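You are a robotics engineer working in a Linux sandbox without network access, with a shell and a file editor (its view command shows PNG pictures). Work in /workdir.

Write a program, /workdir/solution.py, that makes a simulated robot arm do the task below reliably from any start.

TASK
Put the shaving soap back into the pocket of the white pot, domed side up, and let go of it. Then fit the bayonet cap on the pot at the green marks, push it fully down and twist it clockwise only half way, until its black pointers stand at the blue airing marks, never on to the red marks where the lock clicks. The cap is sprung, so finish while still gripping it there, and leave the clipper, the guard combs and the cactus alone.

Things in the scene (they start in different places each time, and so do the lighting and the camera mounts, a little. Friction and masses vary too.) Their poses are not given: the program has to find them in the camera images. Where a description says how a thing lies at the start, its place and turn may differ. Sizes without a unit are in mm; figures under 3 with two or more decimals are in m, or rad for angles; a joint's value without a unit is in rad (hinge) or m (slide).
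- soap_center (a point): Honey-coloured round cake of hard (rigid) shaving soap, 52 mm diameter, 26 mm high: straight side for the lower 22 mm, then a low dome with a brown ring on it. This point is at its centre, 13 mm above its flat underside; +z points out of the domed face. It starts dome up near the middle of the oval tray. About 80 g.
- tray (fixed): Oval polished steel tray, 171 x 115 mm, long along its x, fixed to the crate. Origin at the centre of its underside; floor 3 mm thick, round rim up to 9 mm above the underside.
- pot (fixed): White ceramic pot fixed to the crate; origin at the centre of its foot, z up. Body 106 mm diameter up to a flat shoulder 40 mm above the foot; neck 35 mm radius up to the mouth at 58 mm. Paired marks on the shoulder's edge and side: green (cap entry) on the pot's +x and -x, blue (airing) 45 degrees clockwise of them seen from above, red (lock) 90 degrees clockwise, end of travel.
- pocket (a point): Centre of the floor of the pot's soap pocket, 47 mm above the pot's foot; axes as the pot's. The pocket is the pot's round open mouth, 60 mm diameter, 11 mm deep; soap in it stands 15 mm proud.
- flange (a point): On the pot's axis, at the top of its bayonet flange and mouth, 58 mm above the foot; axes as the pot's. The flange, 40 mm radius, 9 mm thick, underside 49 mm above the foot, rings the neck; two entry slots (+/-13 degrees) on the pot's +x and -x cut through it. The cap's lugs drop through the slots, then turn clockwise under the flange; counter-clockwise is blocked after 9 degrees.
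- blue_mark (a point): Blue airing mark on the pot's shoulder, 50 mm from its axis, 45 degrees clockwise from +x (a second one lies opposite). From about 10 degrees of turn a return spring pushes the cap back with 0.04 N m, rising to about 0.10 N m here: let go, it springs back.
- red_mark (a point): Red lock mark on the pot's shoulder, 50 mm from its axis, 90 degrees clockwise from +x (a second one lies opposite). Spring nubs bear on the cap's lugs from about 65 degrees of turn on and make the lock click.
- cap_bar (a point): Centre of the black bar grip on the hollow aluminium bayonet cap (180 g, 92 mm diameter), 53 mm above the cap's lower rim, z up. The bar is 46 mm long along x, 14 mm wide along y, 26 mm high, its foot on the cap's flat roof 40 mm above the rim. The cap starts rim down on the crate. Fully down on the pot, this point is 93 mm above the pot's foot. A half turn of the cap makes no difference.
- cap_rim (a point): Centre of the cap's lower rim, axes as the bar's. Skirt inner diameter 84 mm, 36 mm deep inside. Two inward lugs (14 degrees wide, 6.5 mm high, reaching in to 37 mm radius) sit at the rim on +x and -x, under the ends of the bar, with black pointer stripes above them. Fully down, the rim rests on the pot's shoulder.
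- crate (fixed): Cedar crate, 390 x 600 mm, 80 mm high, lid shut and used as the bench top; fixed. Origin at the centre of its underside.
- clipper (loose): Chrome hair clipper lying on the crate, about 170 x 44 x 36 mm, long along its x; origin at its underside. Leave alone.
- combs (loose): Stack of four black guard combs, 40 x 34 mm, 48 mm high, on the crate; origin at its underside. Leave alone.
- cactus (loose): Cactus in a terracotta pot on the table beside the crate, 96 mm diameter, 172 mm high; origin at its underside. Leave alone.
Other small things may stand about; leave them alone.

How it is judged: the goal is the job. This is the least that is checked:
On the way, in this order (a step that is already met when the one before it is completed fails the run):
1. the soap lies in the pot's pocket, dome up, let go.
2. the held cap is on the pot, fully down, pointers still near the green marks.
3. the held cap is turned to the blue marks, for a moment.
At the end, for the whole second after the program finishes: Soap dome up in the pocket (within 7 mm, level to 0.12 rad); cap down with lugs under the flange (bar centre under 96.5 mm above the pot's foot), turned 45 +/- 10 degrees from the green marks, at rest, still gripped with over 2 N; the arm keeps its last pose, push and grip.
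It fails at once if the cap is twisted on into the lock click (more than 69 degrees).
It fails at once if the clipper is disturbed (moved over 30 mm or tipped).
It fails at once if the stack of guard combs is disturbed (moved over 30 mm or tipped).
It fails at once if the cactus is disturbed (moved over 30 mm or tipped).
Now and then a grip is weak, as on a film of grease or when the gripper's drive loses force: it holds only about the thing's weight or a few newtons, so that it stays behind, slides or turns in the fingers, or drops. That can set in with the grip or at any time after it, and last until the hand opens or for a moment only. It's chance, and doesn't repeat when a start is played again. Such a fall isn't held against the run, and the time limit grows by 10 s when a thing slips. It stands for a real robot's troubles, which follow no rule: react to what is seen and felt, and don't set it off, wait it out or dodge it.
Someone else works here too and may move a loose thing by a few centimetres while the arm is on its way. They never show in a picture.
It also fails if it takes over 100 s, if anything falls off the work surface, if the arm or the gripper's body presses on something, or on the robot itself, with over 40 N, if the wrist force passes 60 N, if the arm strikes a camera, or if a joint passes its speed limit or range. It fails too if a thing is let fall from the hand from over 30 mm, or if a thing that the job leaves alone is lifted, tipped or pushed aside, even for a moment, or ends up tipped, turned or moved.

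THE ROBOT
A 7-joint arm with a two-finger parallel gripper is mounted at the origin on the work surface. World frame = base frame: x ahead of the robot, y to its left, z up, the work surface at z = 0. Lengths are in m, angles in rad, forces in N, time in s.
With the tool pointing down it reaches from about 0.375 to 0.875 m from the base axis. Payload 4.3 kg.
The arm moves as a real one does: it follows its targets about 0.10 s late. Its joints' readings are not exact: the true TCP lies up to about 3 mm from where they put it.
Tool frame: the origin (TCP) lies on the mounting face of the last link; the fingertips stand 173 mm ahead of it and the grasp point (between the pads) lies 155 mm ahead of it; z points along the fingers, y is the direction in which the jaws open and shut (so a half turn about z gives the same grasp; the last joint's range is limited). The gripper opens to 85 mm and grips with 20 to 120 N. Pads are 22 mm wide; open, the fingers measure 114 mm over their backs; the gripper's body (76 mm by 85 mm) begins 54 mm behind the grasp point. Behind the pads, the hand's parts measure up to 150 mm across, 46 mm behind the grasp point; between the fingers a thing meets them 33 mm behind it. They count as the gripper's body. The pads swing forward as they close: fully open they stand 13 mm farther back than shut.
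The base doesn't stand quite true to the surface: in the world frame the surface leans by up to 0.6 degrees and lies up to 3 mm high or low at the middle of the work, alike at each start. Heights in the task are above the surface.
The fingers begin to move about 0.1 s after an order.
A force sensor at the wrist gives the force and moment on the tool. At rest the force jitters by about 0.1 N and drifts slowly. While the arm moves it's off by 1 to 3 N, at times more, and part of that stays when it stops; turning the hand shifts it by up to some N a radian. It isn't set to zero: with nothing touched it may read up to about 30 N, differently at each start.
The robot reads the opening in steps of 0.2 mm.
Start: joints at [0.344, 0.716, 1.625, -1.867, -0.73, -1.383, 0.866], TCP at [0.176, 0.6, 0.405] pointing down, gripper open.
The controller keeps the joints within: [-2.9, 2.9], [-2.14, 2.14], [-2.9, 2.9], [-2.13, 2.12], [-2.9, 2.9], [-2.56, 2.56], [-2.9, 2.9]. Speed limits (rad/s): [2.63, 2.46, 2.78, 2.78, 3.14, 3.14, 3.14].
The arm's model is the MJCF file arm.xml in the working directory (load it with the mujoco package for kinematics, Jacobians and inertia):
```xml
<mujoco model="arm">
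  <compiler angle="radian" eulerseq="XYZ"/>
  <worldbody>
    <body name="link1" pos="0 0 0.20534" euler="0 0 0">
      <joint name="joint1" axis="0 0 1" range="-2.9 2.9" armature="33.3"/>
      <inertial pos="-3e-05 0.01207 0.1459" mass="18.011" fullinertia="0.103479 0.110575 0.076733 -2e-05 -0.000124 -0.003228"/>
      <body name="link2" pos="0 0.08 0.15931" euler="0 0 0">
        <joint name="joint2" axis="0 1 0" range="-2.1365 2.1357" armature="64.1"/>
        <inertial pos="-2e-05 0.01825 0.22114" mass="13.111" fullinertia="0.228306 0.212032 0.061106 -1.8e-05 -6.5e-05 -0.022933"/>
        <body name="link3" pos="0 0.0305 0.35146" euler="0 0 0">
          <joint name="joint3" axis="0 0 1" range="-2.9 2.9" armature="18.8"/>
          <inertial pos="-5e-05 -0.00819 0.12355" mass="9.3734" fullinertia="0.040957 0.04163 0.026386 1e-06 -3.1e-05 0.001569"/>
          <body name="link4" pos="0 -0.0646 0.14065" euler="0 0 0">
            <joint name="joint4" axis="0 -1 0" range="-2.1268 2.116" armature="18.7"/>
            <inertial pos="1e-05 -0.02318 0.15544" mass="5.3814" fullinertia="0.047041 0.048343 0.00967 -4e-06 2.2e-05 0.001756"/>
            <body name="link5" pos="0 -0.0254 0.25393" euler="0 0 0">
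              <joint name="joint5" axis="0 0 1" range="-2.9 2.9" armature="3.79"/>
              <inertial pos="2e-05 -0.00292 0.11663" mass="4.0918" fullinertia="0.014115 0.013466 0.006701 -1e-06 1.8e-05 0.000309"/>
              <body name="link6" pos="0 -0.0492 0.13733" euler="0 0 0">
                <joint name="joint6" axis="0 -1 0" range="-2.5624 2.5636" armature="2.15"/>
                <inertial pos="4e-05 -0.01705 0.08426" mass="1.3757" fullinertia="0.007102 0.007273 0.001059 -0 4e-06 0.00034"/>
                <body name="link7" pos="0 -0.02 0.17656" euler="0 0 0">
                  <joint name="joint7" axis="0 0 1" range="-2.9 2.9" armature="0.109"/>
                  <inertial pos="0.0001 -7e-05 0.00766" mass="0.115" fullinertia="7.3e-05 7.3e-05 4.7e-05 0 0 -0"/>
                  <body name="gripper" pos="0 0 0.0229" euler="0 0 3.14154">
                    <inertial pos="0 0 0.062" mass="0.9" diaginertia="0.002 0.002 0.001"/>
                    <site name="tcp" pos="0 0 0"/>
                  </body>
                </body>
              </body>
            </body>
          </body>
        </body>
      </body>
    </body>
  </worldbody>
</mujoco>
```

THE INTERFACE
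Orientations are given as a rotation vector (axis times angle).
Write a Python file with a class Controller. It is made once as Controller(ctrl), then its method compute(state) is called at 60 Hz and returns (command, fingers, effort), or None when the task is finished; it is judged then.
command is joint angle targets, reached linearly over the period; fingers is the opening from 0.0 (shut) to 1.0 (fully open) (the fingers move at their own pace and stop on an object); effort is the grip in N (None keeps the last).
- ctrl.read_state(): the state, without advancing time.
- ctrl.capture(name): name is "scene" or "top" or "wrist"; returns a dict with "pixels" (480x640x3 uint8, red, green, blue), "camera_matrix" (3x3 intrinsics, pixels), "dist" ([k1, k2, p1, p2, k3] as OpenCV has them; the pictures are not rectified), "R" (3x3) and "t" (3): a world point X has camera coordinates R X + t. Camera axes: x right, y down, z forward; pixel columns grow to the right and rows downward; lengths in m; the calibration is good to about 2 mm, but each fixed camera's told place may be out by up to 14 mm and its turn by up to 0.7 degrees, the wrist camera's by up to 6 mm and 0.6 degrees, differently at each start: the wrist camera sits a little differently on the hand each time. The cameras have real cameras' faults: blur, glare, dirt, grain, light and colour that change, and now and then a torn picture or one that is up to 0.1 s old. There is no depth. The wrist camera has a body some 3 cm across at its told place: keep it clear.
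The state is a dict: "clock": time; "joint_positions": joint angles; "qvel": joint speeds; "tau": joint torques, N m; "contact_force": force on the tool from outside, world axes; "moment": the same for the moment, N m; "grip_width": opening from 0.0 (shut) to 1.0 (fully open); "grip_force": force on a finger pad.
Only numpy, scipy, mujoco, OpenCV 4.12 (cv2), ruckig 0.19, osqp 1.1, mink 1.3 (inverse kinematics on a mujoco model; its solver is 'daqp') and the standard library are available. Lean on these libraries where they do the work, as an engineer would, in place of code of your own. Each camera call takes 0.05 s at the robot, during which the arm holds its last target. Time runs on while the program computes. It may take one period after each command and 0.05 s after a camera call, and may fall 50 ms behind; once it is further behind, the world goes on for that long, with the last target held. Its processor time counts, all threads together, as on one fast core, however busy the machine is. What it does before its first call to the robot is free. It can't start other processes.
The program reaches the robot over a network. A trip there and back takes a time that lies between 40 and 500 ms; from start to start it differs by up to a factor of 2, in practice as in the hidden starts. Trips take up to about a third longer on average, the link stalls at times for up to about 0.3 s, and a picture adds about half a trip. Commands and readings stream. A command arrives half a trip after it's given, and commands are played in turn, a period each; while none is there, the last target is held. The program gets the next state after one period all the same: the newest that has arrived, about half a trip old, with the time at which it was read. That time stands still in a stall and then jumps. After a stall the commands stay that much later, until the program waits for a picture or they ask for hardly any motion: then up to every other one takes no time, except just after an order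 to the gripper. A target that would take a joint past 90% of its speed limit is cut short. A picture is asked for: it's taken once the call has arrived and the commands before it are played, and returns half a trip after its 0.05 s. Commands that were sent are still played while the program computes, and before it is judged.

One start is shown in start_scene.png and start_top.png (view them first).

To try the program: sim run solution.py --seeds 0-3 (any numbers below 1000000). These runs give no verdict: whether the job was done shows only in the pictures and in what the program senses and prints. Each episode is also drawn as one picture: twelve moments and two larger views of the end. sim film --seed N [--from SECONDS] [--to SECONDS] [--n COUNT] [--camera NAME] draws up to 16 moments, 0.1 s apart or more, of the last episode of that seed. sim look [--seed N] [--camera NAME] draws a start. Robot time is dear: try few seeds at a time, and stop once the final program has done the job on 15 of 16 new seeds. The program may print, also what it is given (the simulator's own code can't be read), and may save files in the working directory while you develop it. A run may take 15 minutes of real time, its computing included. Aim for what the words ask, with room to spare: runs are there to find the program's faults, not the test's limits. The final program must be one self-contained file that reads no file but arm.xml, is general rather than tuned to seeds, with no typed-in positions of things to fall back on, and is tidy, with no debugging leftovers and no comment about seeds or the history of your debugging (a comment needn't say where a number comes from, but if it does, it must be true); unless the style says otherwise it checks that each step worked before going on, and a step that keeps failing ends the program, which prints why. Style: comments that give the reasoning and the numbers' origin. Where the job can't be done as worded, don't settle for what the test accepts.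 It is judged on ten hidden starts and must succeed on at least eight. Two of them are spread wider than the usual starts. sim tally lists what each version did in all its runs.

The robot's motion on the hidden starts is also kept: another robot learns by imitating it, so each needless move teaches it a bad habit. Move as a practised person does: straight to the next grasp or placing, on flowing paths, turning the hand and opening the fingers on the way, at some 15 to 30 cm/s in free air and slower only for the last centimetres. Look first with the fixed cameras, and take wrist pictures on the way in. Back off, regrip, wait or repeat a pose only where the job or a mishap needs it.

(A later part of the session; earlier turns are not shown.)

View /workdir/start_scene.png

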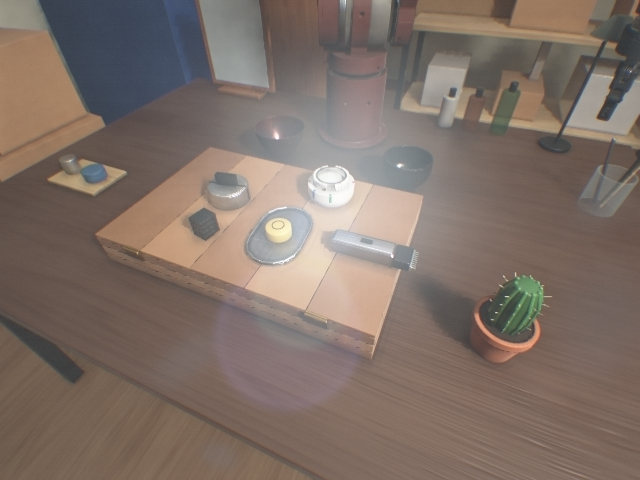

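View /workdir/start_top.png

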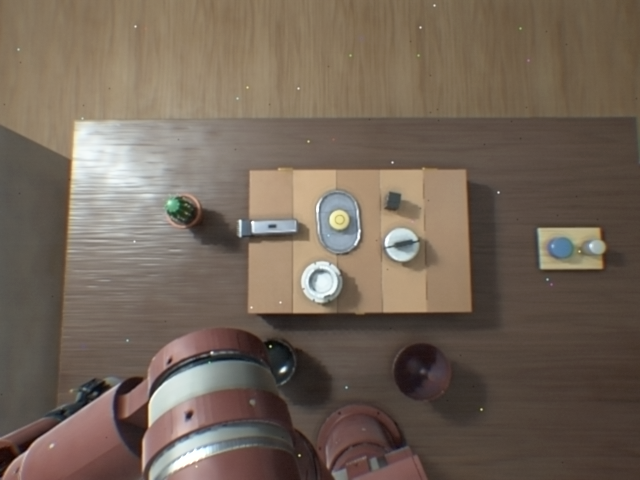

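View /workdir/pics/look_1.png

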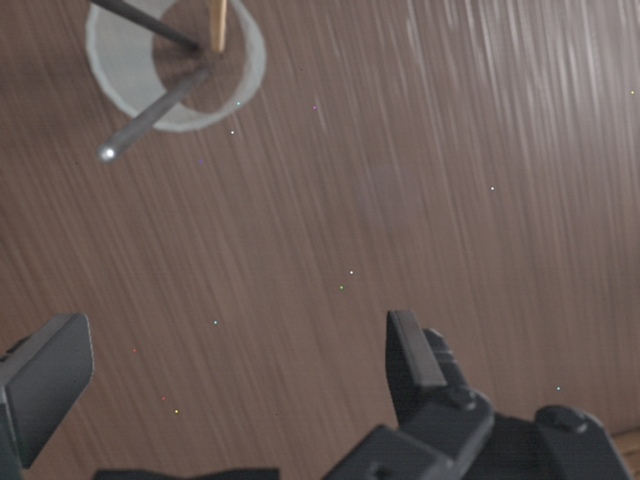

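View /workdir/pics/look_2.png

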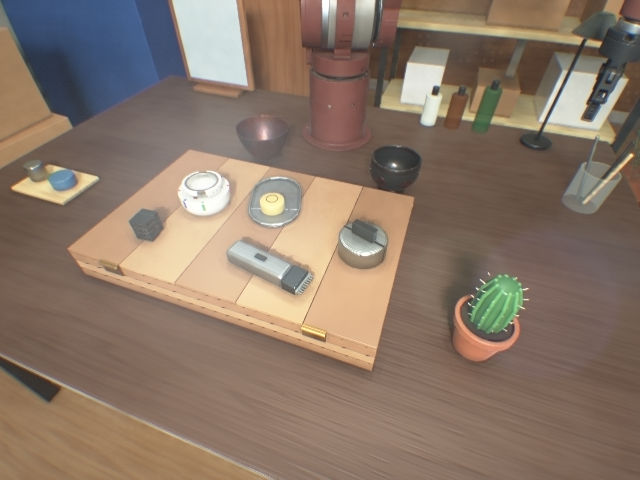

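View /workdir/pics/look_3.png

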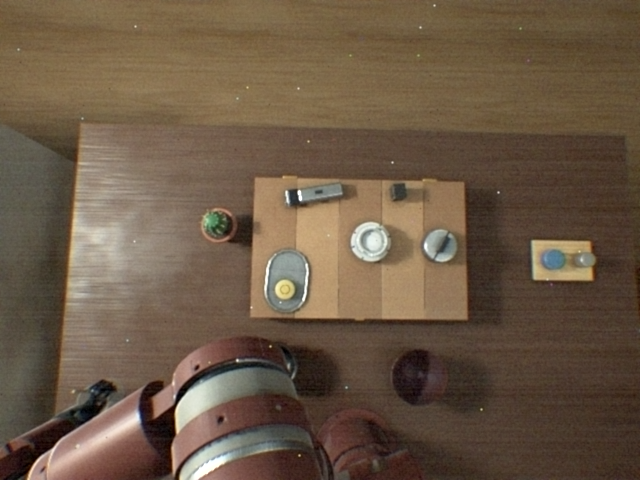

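```bash
cd /workdir; mkdir -p dev data; cat > dev/probe0.py <<'E'
import numpy as np, pickle, time, mujoco, os
np.set_printoptions(precision=4, suppress=True, linewidth=150)
class Controller:
    def __init__(s, ctrl):
        s.c=ctrl; s.n=0
        m=mujoco.MjModel.from_xml_path('arm.xml'); d=mujoco.MjData(m)
        st=ctrl.read_state(); print(st); s.q=np.array(st['joint_positions'])
        d.qpos[:]=s.q; mujoco.mj_kinematics(m,d)
        p=d.site_xpos[0]; R=d.site_xmat[0].reshape(3,3); print(p,R)
        out={}
        for n in ['scene','top','wrist']:
            c=ctrl.capture(n); out[n]=c
            print(n, list(c.keys()), ctrl.read_state()['clock']); print(c['camera_matrix'],c['dist'],c['R'],-c['R'].T@c['t'])
        print('cam in tool', R.T@(-c['R'].T@c['t']-p)); print(R.T@c['R'].T)
        pickle.dump(out,open('/workdir/data/p0.pkl','wb'))
        print(os.getcwd(), os.environ)
    def compute(s,st):
        s.n+=1
        if s.n%3==0: print(st['clock'],st['contact_force'],st['moment'],st['grip_width'],st['grip_force'])
        if s.n>60: return None
        return s.q,(1. if s.n<10 else 0.),40.
E
sed -i '/os.environ/d' dev/probe0.py; time sim run dev/probe0.py --seeds 0
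```

```text
seed 0: ran (3.67 s)
  peaks (forces smoothed over 0.04 s; joint_speed as a share of its limit): {'wrist_N': 0.11, 'joint_speed': 0.0}
  printed:
    {'clock': 0.0, 'joint_positions': array([ 0.3436,  0.7162,  1.6243, -1.8671, -0.7299, -1.3833,  0.8659]), 'qvel': array([-0.0021, -0.0009, -0.0017, -0.0008,  0.0009,  0.0048,  0.0006]), 'tau': array([ -0.7623, -87.0974,  26.1948,  23.8957,  -1.6861,   0.0001,   0.0038]), 'contact_force': array([  5.3689,  10.3802, -17.3908]), 'moment': array([ 0.259 , -0.3304, -0.1204]), 'grip_force': 0.0, 'grip_width': 0.9994379391100702}
    [0.1762 0.5995 0.4043] [[ 0.2819  0.9594 -0.0005]
     [ 0.9594 -0.2819 -0.0006]
     [-0.0007 -0.0003 -1.    ]]
    scene ['pixels', 'camera_matrix', 'dist', 'R', 't'] 0.2667
    [[339.01   0.   316.53]
     [  0.   338.1  232.51]
     [  0.     0.     1.  ]] [ 0.057 -0.05   0.     0.     0.   ] [[-0.3953  0.9184  0.0167]
     [ 0.6451  0.2905 -0.7067]
     [-0.6539 -0.2686 -0.7073]] [1.0305 0.3122 0.5954]
    top ['pixels', 'camera_matrix', 'dist', 'R', 't'] 0.6833
    [[426.5867   0.     319.5   ]
     [  0.     426.5867 239.5   ]
     [  0.       0.       1.    ]] [-0.05  0.06  0.    0.    0.  ] [[-0.013  -0.9999  0.001 ]
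     [-0.994   0.0128 -0.1086]
     [ 0.1086 -0.0024 -0.9941]] [0.4718 0.1152 1.2434]
    wrist ['pixels', 'camera_matrix', 'dist', 'R', 't'] 1.1
    [[485.    0.  310.5]
     [  0.  485.  219. ]
     [  0.    0.    1. ]] [ 0.16 -0.22  0.    0.    0.  ] [[ 0.9596 -0.2815 -0.0011]
     [-0.2697 -0.9203  0.2836]
     [-0.0808 -0.2718 -0.9589]] [0.2138 0.6642 0.3743]
    cam in tool [0.0726 0.0178 0.0299]
    [[ 0.0004 -0.9592 -0.2829]
     [ 1.      0.0006 -0.0006]
     [ 0.0008 -0.2829  0.9592]]
    1.15 [  5.3902  10.3977 -17.4498] [ 0.2576 -0.3329 -0.1173] 0.9994379391100702 0.0
    1.1833 [  5.4504  10.231  -17.4802] [ 0.254  -0.3229 -0.1174] 0.9994379391100702 0.0
    1.2417 [  5.2836  10.4709 -17.4029] [ 0.2691 -0.3223 -0.1244] 0.9994379391100702 0.0
    1.2917 [  5.4353  10.2466 -17.4587] [ 0.2491 -0.3506 -0.1049] 0.9994379391100702 0.0
    1.325 [  5.3782  10.3118 -17.4618] [ 0.2488 -0.3308 -0.1144] 0.9994379391100702 0.0
    1.3833 [  5.2601  10.2972 -17.3723] [ 0.2546 -0.3303 -0.1165] 0.9994379391100702 0.0
    1.4417 [  5.1828  10.3684 -17.6116] [ 0.2624 -0.3224 -0.1049] 0.9994379391100702 0.0
    1.475 [  5.2534  10.3148 -17.5587] [ 0.2705 -0.3178 -0.1009] 0.9994379391100702 0.0
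    1.55 [  5.4649  10.2733 -17.4664] [ 0.2805 -0.3232 -0.107 ] 0.9994379391100702 0.0
    1.5833 [  5.5783  10.526  -17.3217] [ 0.2754 -0.3246 -0.118 ] 0.9994379391100702 0.0
    1.65 [  5.3925  10.6584 -17.4067] [ 0.2666 -0.3313 -0.1003] 0.9462763466042153 0.0
    1.6833 [  5.2828  10.6402 -17.4292] [ 0.2632 -0.3248 -0.1063] 0.8957728337236534 0.0
    1.7417 [  5.307   10.4173 -17.1528] [ 0.2596 -0.3084 -0.1116] 0.8027400468384074 0.0
    1.8 [  5.4866  10.382  -17.3937] [ 0.2615 -0.3204 -0.1161] 0.704391100702576 0.0
    1.8417 [  5.2546  10.3969 -17.3739] [ 0.2576 -0.3314 -0.1096] 0.6326229508196721 0.0
    1.8917 [  5.5104  10.4633 -17.3157] [ 0.2533 -0.3404 -0.1128] 0.5449063231850116 0.0
    1.9417 [  5.4663  10.4889 -17.493 ] [ 0.2574 -0.33   -0.1253] 0.4545316159250585 0.0
    2.0 [  5.3818  10.1962 -17.2028] [ 0.2587 -0.321  -0.1272] 0.34555035128805617 0.0
    2.0417 [  5.3035  10.2655 -17.4278] [ 0.2659 -0.3217 -0.1298] 0.2684660421545667 0.0
    2.1 [  5.429   10.3256 -17.4199] [ 0.2703 -0.3168 -0.1134] 0.1594847775175644 0.0
seed 0 drawn, picture: /workdir/pics/film_1_0.png
1 run

real	0m17.101s
user	0m0.045s
sys	0m0.000s
```

```bash
cd /workdir; mkdir -p data/look; time (for s in $(seq 10 33); do for c in top; do p=$(sim look --seed $s --camera $c | awk '{print $2}'); mv $p data/look/${c}_$s.png; done; done)
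cat > dev/mont.py <<'E'
import cv2, numpy as np
def mont(ims, n, path):
    ims=list(ims)
    while len(ims)%n: ims.append(np.zeros_like(ims[0]))
    cv2.imwrite(path, np.vstack([np.hstack(ims[i:i+n]) for i in range(0,len(ims),n)]))
E
python - <<'E'
import sys; sys.path.insert(0,'dev')
from mont import *
mont([cv2.resize(cv2.imread(f'data/look/top_{s}.png')[130:350,170:520],None,fx=1.4,fy=1.4,interpolation=cv2.INTER_CUBIC) for s in range(10,34)],4,'pics/m.png')
E
```

View /workdir/pics/m.png

```text

real	3m35.245s
user	0m1.595s
sys	0m0.497s
```

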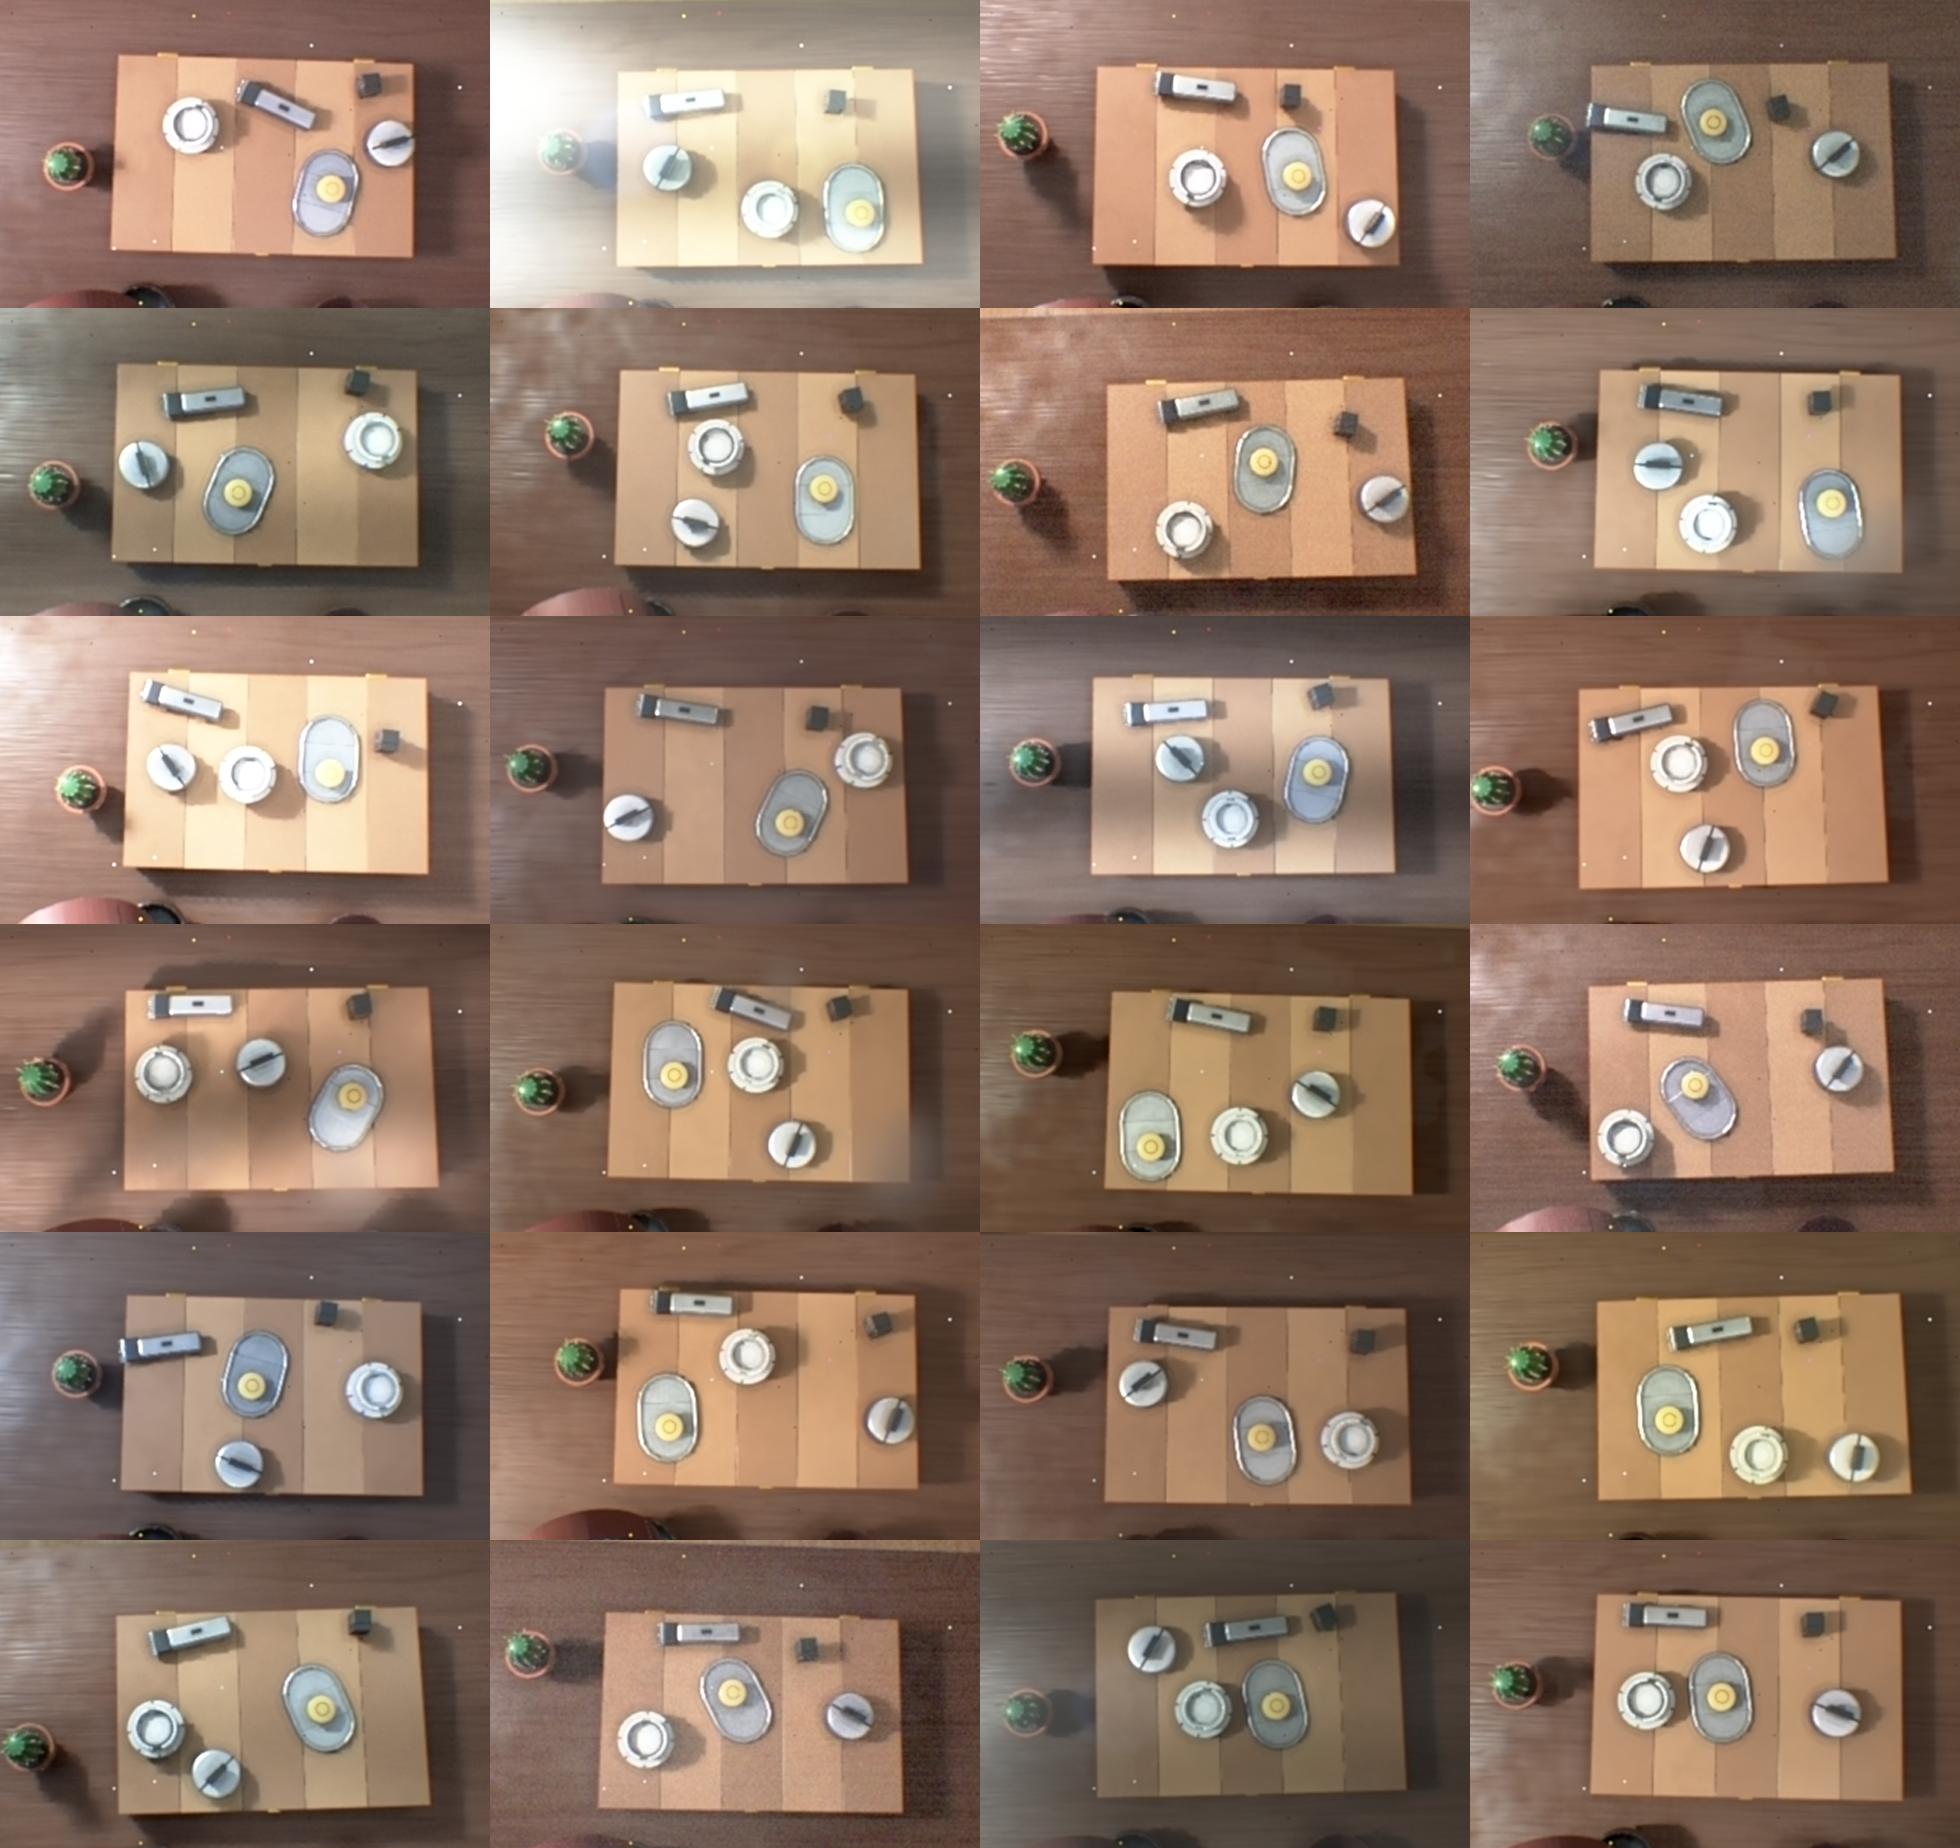

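```bash
cd /workdir; cat > dev/topdet.py <<'E'
import numpy as np, cv2
class View:
    def __init__(s, shot):
        s.img=shot['pixels']; s.K=np.asarray(shot['camera_matrix'],float); s.dist=np.asarray(shot['dist'],float)
        s.R=np.asarray(shot['R'],float); s.c=-s.R.T@np.asarray(shot['t'],float)
    def project(s,X):
        P=(X-s.c)@s.R.T
        x=P[...,0]/P[...,2]; y=P[...,1]/P[...,2]; r2=np.minimum(x*x+y*y,1.5)
        f=1+s.dist[0]*r2+s.dist[1]*r2*r2
        return np.stack([s.K[0,0]*x*f+s.K[0,2], s.K[1,1]*y*f+s.K[1,2]],-1)
    def plan(s,x0,y0,nx,ny,step,z):
        X=np.empty((nx,ny,3)); X[...,0]=(x0+step*np.arange(nx))[:,None]; X[...,1]=y0+step*np.arange(ny); X[...,2]=z
        uv=s.project(X).astype(np.float32)
        return cv2.remap(s.img,uv,None,cv2.INTER_LINEAR,borderMode=cv2.BORDER_REPLICATE).astype(np.float32)
STEP=0.0025
def ring(r0,r1,step=STEP):
    n=int(r1/step)+2; a=np.arange(-n,n+1)*step; r=np.hypot(a[:,None],a)
    k=np.clip((r1-r)/step+.5,0,1)*np.clip((r-r0)/step+.5,0,1)
    return (k/k.sum()).astype(np.float32)
def mean(im,r0,r1): return cv2.filter2D(im,-1,ring(r0,r1))
def roundness(L,r,step=STEP,soft=0.03):
    gx=cv2.Sobel(L,-1,0,1,scale=1/8); gy=cv2.Sobel(L,-1,1,0,scale=1/8)
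    a=(gx*gx).sum(-1); b=(gy*gy).sum(-1); c=(gx*gy).sum(-1); n=a+b+soft**2
    k=ring(r-step,r+step,step); m=len(k)//2; t=np.arange(-m,m+1); th=2*np.arctan2(t[None,:],t[:,None])
    return cv2.filter2D((a-b)/n,-1,(k*np.cos(th)).astype(np.float32))+cv2.filter2D(2*c/n,-1,(k*np.sin(th)).astype(np.float32))
def detect(v):
    x0,y0,nx,ny=0.25,-0.5,260,400
    P=v.plan(x0,y0,nx,ny,STEP,0.12)
    L=np.log(P+10); R,G,B=L[...,0],L[...,1],L[...,2]
    lum=L.mean(-1); grey=B-R; yel=G-B+0.5*(G-R)
    C=np.dstack([lum*.5,grey*1.5,(G-R)*1.5])
    out={}
    s_soap=roundness(C,0.0255).clip(0)*(mean(yel,-1,.022)-mean(yel,.030,.04)).clip(0)*(mean(lum,-1,.022)>mean(lum,.03,.04)-.1)
    s_pot=roundness(C,0.053).clip(0)*(mean(grey,-1,.048)-mean(grey,.058,.068)).clip(0)*(mean(lum,-1,.048)>mean(lum,.058,.068)-.1)
    s_cap=roundness(C,0.046).clip(0)*(mean(grey,-1,.042)-mean(grey,.051,.061)).clip(0)*(mean(lum,.026,.042)-mean(lum,-1,.010)).clip(0)
    for n,s in (('soap',s_soap),('cap',s_cap),('pot',s_pot)):
        i,j=np.unravel_index(s.argmax(),s.shape); s2=s.copy(); cv2.circle(s2,(int(j),int(i)),16,0,-1)
        out[n]=(i,j,s.max(),s2.max())
    return P,out
E
python - <<'E'
import sys,pickle,time; sys.path.insert(0,'dev')
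from mont import *; from topdet import *
sh=pickle.load(open('data/p0.pkl','rb'))['top']; ims=[]
for s in range(10,34):
    sh['pixels']=cv2.imread(f'data/look/top_{s}.png')[...,::-1].copy()
    t=time.time();P,o=detect(View(sh)); print(s,round(time.time()-t,3),{k:(round(float(v[2]),3),round(float(v[3]),3)) for k,v in o.items()})
    im=P[...,::-1].astype(np.uint8).copy()
    for k,c,r in (('soap',(0,0,255),10),('cap',(255,0,0),18),('pot',(0,255,0),21)): cv2.circle(im,(int(o[k][1]),int(o[k][0])),r+3,c,1)
    ims.append(im)
mont(ims,4,'pics/m.png')
E
```

View /workdir/pics/m.png

```text
10 0.228 {'soap': (0.248, 0.224), 'cap': (0.271, 0.028), 'pot': (0.348, 0.287)}
11 0.192 {'soap': (0.126, 0.017), 'cap': (0.063, 0.009), 'pot': (0.208, 0.089)}
12 0.193 {'soap': (0.202, 0.175), 'cap': (0.207, 0.022), 'pot': (0.365, 0.308)}
13 0.188 {'soap': (0.188, 0.123), 'cap': (0.233, 0.022), 'pot': (0.317, 0.224)}
14 0.194 {'soap': (0.254, 0.21), 'cap': (0.216, 0.025), 'pot': (0.316, 0.279)}
15 0.223 {'soap': (0.227, 0.162), 'cap': (0.174, 0.038), 'pot': (0.262, 0.156)}
16 0.205 {'soap': (0.194, 0.14), 'cap': (0.22, 0.032), 'pot': (0.333, 0.316)}
17 0.22 {'soap': (0.222, 0.199), 'cap': (0.255, 0.025), 'pot': (0.299, 0.289)}
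18 0.212 {'soap': (0.153, 0.1), 'cap': (0.142, 0.019), 'pot': (0.234, 0.115)}
19 0.197 {'soap': (0.203, 0.183), 'cap': (0.212, 0.033), 'pot': (0.34, 0.227)}
20 0.229 {'soap': (0.256, 0.199), 'cap': (0.188, 0.026), 'pot': (0.293, 0.222)}
21 0.225 {'soap': (0.242, 0.077), 'cap': (0.224, 0.033), 'pot': (0.357, 0.195)}
22 0.227 {'soap': (0.251, 0.186), 'cap': (0.313, 0.032), 'pot': (0.358, 0.344)}
23 0.223 {'soap': (0.26, 0.159), 'cap': (0.251, 0.025), 'pot': (0.403, 0.233)}
24 0.243 {'soap': (0.232, 0.15), 'cap': (0.295, 0.05), 'pot': (0.397, 0.283)}
25 0.235 {'soap': (0.24, 0.181), 'cap': (0.177, 0.031), 'pot': (0.281, 0.187)}
26 0.252 {'soap': (0.257, 0.228), 'cap': (0.284, 0.029), 'pot': (0.349, 0.278)}
27 0.253 {'soap': (0.217, 0.196), 'cap': (0.219, 0.041), 'pot': (0.417, 0.308)}
28 0.255 {'soap': (0.246, 0.173), 'cap': (0.331, 0.053), 'pot': (0.379, 0.277)}
29 0.248 {'soap': (0.242, 0.153), 'cap': (0.202, 0.034), 'pot': (0.36, 0.273)}
30 0.254 {'soap': (0.237, 0.144), 'cap': (0.253, 0.035), 'pot': (0.347, 0.279)}
31 0.247 {'soap': (0.199, 0.169), 'cap': (0.211, 0.033), 'pot': (0.256, 0.217)}
32 0.248 {'soap': (0.209, 0.079), 'cap': (0.232, 0.016), 'pot': (0.312, 0.237)}
33 0.251 {'soap': (0.237, 0.18), 'cap': (0.286, 0.032), 'pot': (0.367, 0.291)}
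```

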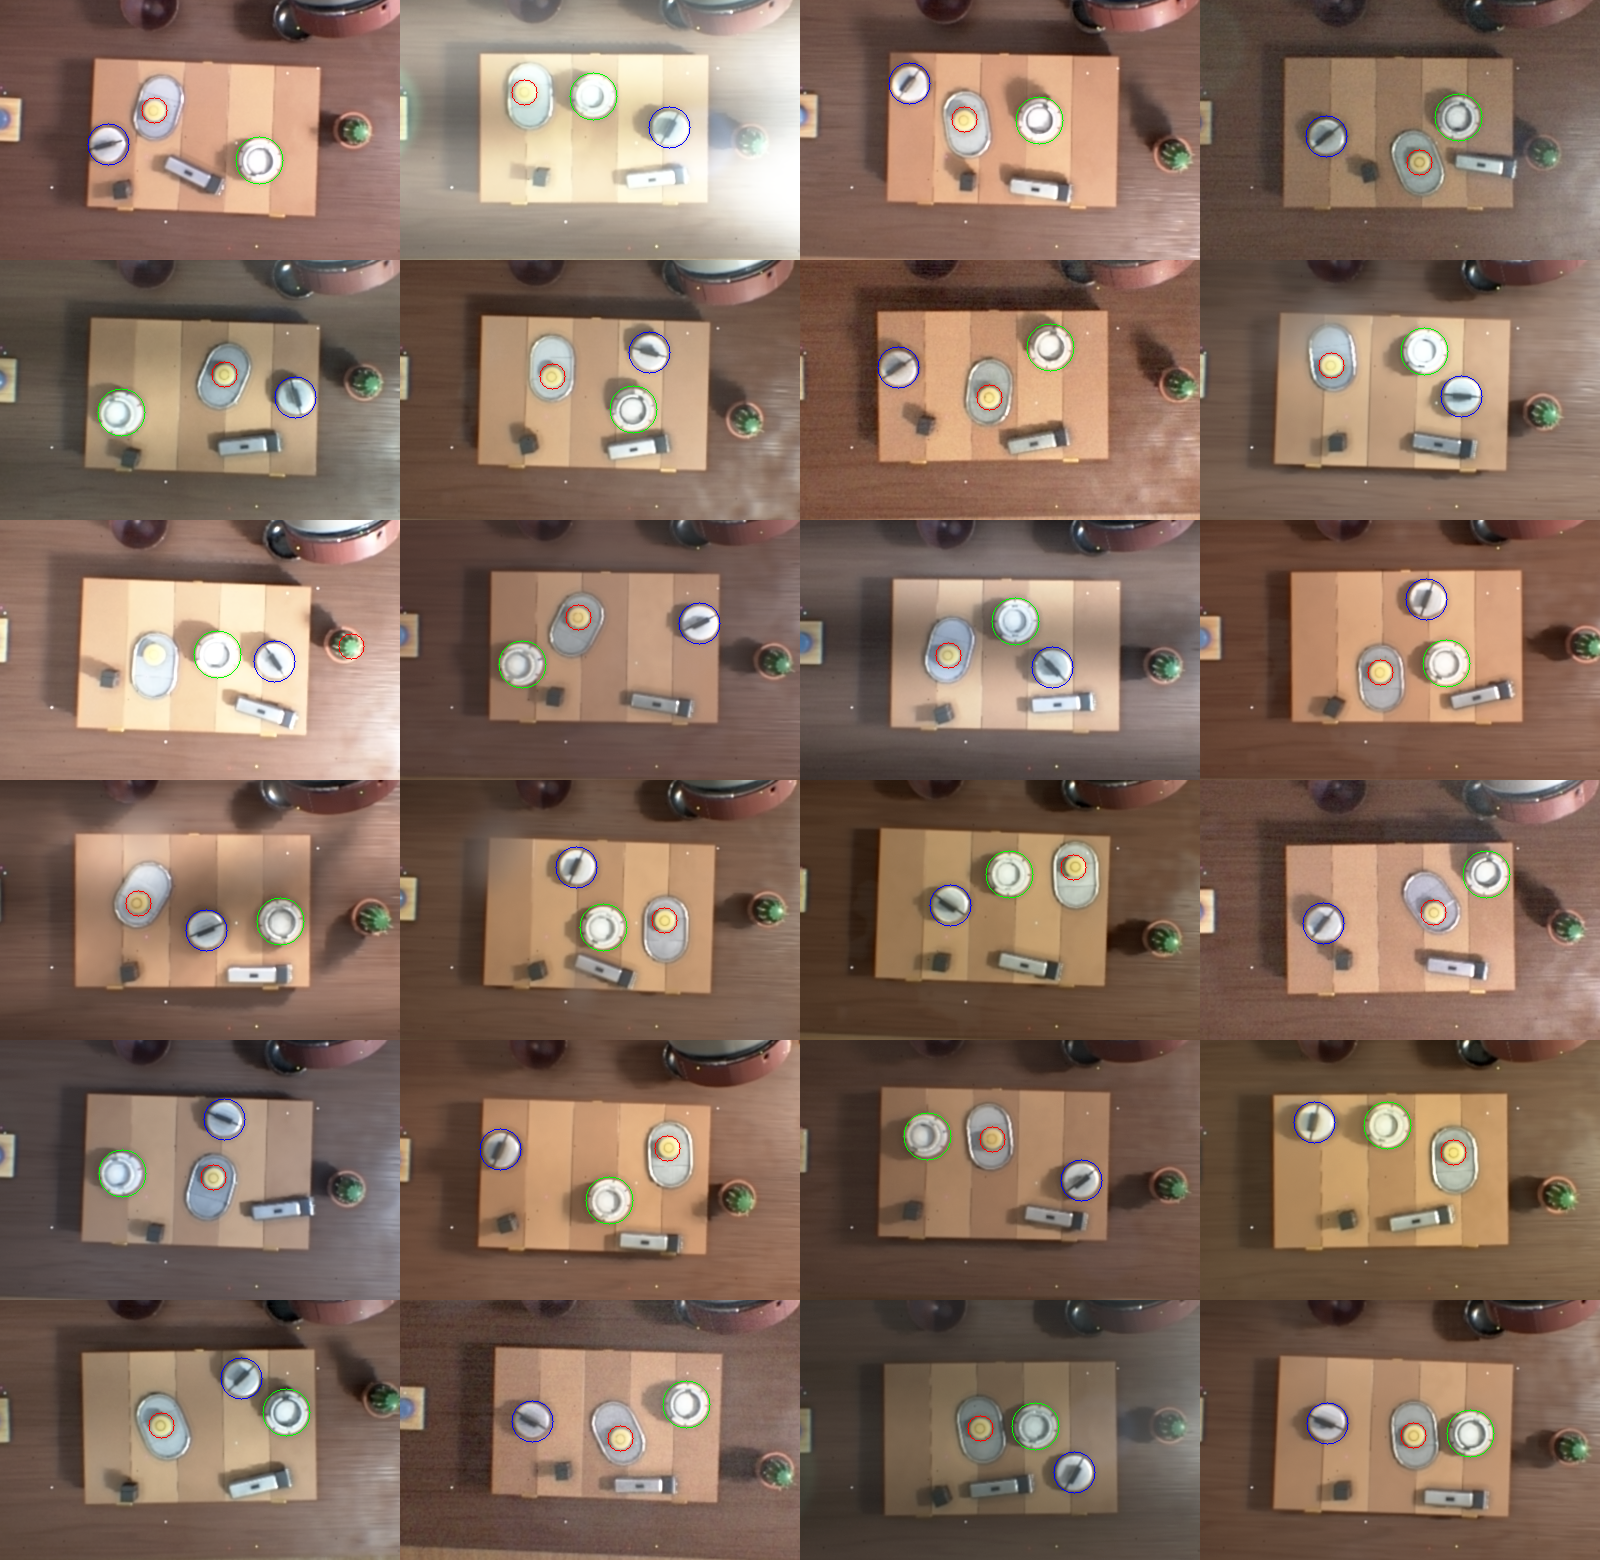

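```bash
cd /workdir; cat > dev/kin.py <<'E'
import numpy as np, mujoco, mink
def down(yaw):
    c,s=np.cos(yaw),np.sin(yaw); return np.array([[c,s,0],[s,-c,0],[0,0,-1.]])
class Arm:
    def __init__(s):
        s.m=mujoco.MjModel.from_xml_path('/workdir/arm.xml'); s.d=mujoco.MjData(s.m)
        s.cfg=mink.Configuration(s.m)
        s.task=mink.FrameTask('tcp','site',1.,.5,lm_damping=0.)
        s.damp=mink.DampingTask(s.m,np.array([1,1,1,1,1,1,.3])*2e-3)
        s.lim=[mink.ConfigurationLimit(s.m,min_distance_from_limits=.05)]
    def fk(s,q):
        s.d.qpos[:]=q; mujoco.mj_kinematics(s.m,s.d); return s.d.site_xpos[0].copy(), s.d.site_xmat[0].reshape(3,3).copy()
    def ik(s,q,p,R,n=2):
        s.cfg.update(q); s.task.set_target(mink.SE3.from_rotation_and_translation(mink.SO3.from_matrix(R),p))
        for _ in range(n): s.cfg.integrate_inplace(mink.solve_ik(s.cfg,[s.task,s.damp],1.,'daqp',limits=s.lim),1.)
        return s.cfg.q
E
python - <<'E'
import sys,time; sys.path.insert(0,'dev')
from kin import *
np.set_printoptions(precision=2,suppress=True,linewidth=150)
a=Arm(); q0=np.array([0.344, 0.716, 1.625, -1.867, -0.73, -1.383, 0.866]); p0,_=a.fk(q0)
for x in (.38,.55,.72):
  for y in (-.25,.05,.35):
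    for yaw in (0,1.285):
        q=q0.copy(); t=time.time()
        for u in np.linspace(0,1,100):
            p=p0+(np.array([x,y,.27])-p0)*u; q=a.ik(q,p,down(1.285+(yaw-1.285)*u))
        dt=(time.time()-t)/100
        print(x,y,yaw,q,np.linalg.norm(a.fk(q)[0]-p).round(5),'elbow',a.d.xpos[4],round(dt*1e3,2))
E
```

```text
0.38 -0.25 0 [ 0.03  0.95 -0.89 -1.76  0.93 -0.91 -1.28] 0.0 elbow [0.37 0.08 0.69] 0.95
0.38 -0.25 1.285 [ 0.03  0.94 -0.88 -1.77  0.92 -0.91 -2.55] 0.0 elbow [0.37 0.08 0.7 ] 0.92
0.38 0.05 0 [ 0.63  0.61 -0.51 -2.05  0.52 -0.6  -0.25] 0.0 elbow [0.18 0.2  0.78] 0.92
0.38 0.05 1.285 [ 0.62  0.61 -0.51 -2.05  0.52 -0.6  -1.53] 0.0 elbow [0.18 0.19 0.79] 0.91
0.38 0.35 0 [ 0.44  0.49  0.52 -2.08 -0.39 -0.67  1.23] 0.0 elbow [0.21 0.16 0.78] 0.93
0.38 0.35 1.285 [ 0.44  0.49  0.52 -2.08 -0.39 -0.67 -0.06] 0.0 elbow [0.21 0.16 0.78] 0.91
0.55 -0.25 0 [-0.18  0.8  -0.27 -1.53  0.25 -0.85 -0.54] 0.0 elbow [ 0.34 -0.01  0.72] 0.9
0.55 -0.25 1.285 [-0.19  0.79 -0.26 -1.53  0.24 -0.85 -1.82] 0.0 elbow [ 0.34 -0.02  0.72] 0.89
0.55 0.05 0 [ 0.    0.58  0.25 -1.88 -0.2  -0.71  0.36] 0.0 elbow [0.28 0.05 0.77] 0.91
0.55 0.05 1.285 [-0.01  0.57  0.26 -1.88 -0.21 -0.71 -0.91] 0.0 elbow [0.28 0.05 0.77] 0.97
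0.55 0.35 0 [-0.21  0.87  1.33 -1.89 -0.92 -1.18  1.46] 0.0 elbow [0.43 0.01 0.64] 0.93
0.55 0.35 1.285 [-0.22  0.88  1.36 -1.89 -0.94 -1.21  0.19] 0.0 elbow [0.43 0.   0.63] 0.94
0.72 -0.25 0 [-0.41  0.92  0.28 -1.15 -0.25 -1.11 -0.12] 0.0 elbow [ 0.39 -0.11  0.65] 0.98
0.72 -0.25 1.285 [-0.42  0.91  0.29 -1.16 -0.26 -1.11 -1.4 ] 0.0 elbow [ 0.39 -0.12  0.65] 0.92
0.72 0.05 0 [-0.38  0.83  0.87 -1.54 -0.69 -1.1   0.65] 0.0 elbow [ 0.39 -0.08  0.66] 0.96
0.72 0.05 1.285 [-0.39  0.83  0.89 -1.54 -0.7  -1.11 -0.63] 0.0 elbow [ 0.39 -0.09  0.66] 0.91
0.72 0.35 0 [-0.08  1.06  1.22 -1.3  -0.98 -1.42  1.08] 0.0 elbow [0.47 0.05 0.55] 0.96
0.72 0.35 1.285 [-0.09  1.07  1.25 -1.3  -1.   -1.43 -0.2 ] 0.0 elbow [0.47 0.05 0.55] 0.9
```

```bash
cd /workdir; cat > dev/probe1.py <<'E'
import sys; sys.path.insert(0,'/workdir/dev')
import numpy as np, pickle, time
E
cat dev/kin.py dev/topdet.py | sed "s#/workdir/arm.xml#arm.xml#" >> dev/probe1.py; cat >> dev/probe1.py <<'E'
np.set_printoptions(precision=4, suppress=True, linewidth=150)
class Controller:
    def __init__(s, ctrl):
        s.c=ctrl; s.a=Arm(); s.st=ctrl.read_state(); s.q=np.array(s.st['joint_positions'])
        p,R=s.a.fk(s.q); s.pose=np.r_[p,np.arctan2(R[1,0],R[0,0])]; s.f=1.; s.e=40.
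        s.shots=[]; s.log=[]; s.g=s.run(); s.tag=''
    def shot(s,n,tag):
        c=s.c.capture(n); st=s.c.read_state(); s.shots.append(dict(c,cam=n,tag=tag,state=st,pose=s.pose.copy())); return c
    def go(s,goal,v=.25):
        a=s.pose.copy(); goal=np.array(goal,float); T=max(.4,1.6*np.linalg.norm(goal[:3]-a[:3])/v,abs(goal[3]-a[3])*1.2)
        for u in np.linspace(0,1,int(T*60))[1:]:
            s.pose=a+(goal-a)*(u**3*(10-15*u+6*u*u)); s.q=s.a.ik(s.q,s.pose[:3],down(s.pose[3])); yield
    def wait(s,t):
        for _ in range(int(t*60)): yield
    def look(s,goal,tag):
        yield from s.go(goal); yield from s.wait(.35); s.shot('wrist',tag)
    def run(s):
        top=s.shot('top','top'); s.shot('scene','scene')
        P,o=detect(View(top)); w={k:np.array([.25+v[0]*STEP,-.5+v[1]*STEP]) for k,v in o.items()}; print(w)
        s.w=w
        yield from s.look([*w['soap'],.173+.16,.6],'soap0')
        yield from s.look([*w['soap'],.173+.125,.6],'soap1')
        yield from s.go([*w['soap'],.173+.17,.6])
        yield from s.look([*w['pot'],.173+.17,.6],'pot0')
        yield from s.look([*w['pot'],.173+.17,-1.],'pot1')
        yield from s.look([*w['pot'],.173+.17,2.2],'pot2')
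        yield from s.look([*w['pot'],.173+.22,.6],'pot3')
        yield from s.look([*w['cap'],.173+.17,.6],'cap0')
        s.f=.5; yield from s.wait(.5)
        yield from s.look([*w['cap'],.173+.17,-.6],'cap1')
    def compute(s,st):
        s.st=st; s.log.append((st,s.pose.copy(),s.q.copy()))
        try: next(s.g)
        except StopIteration:
            pickle.dump(dict(shots=s.shots,log=s.log,w=s.w),open('/workdir/data/p1_%d.pkl'%int(s.w['soap'][0]*1e4+s.w['pot'][1]*1e3),'wb')); return None
        return s.q,s.f,s.e
E
time sim run dev/probe1.py --seeds 10-11; ls data
python - <<'E'
import sys,pickle,glob; sys.path.insert(0,'dev')
from mont import *
ims=[]
for f in sorted(glob.glob('data/p1_*')):
    ims+=[s['pixels'][...,::-1] for s in pickle.load(open(f,'rb'))['shots'] if s['tag'] in('soap0','soap1','pot0','pot3','cap0','cap1')]
mont(ims,3,'pics/m.png')
E
```

View /workdir/pics/m.png

```text
seed 10: ran (28.73 s, 0.06 s of it while the program computed)
  peaks (forces smoothed over 0.04 s; joint_speed as a share of its limit): {'wrist_N': 4.01, 'joint_speed': 0.94}
  printed:
    {'soap': array([ 0.505 , -0.1225]), 'cap': array([ 0.595, -0.235]), 'pot': array([0.62  , 0.1525])}
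seed 11: ran (26.03 s, 0.07 s of it while the program computed)
  peaks (forces smoothed over 0.04 s; joint_speed as a share of its limit): {'wrist_N': 4.54, 'joint_speed': 1.0}
  printed:
    {'soap': array([ 0.46  , -0.1725]), 'cap': array([0.55 , 0.195]), 'pot': array([0.47, 0.  ])}
seed 10 drawn, picture: /workdir/pics/film_3_10.png
seed 11 drawn, picture: /workdir/pics/film_3_11.png
2 run
look
p0.pkl
p1_4600.pkl
p1_5202.pkl

real	1m14.648s
user	0m0.060s
sys	0m0.027s
```

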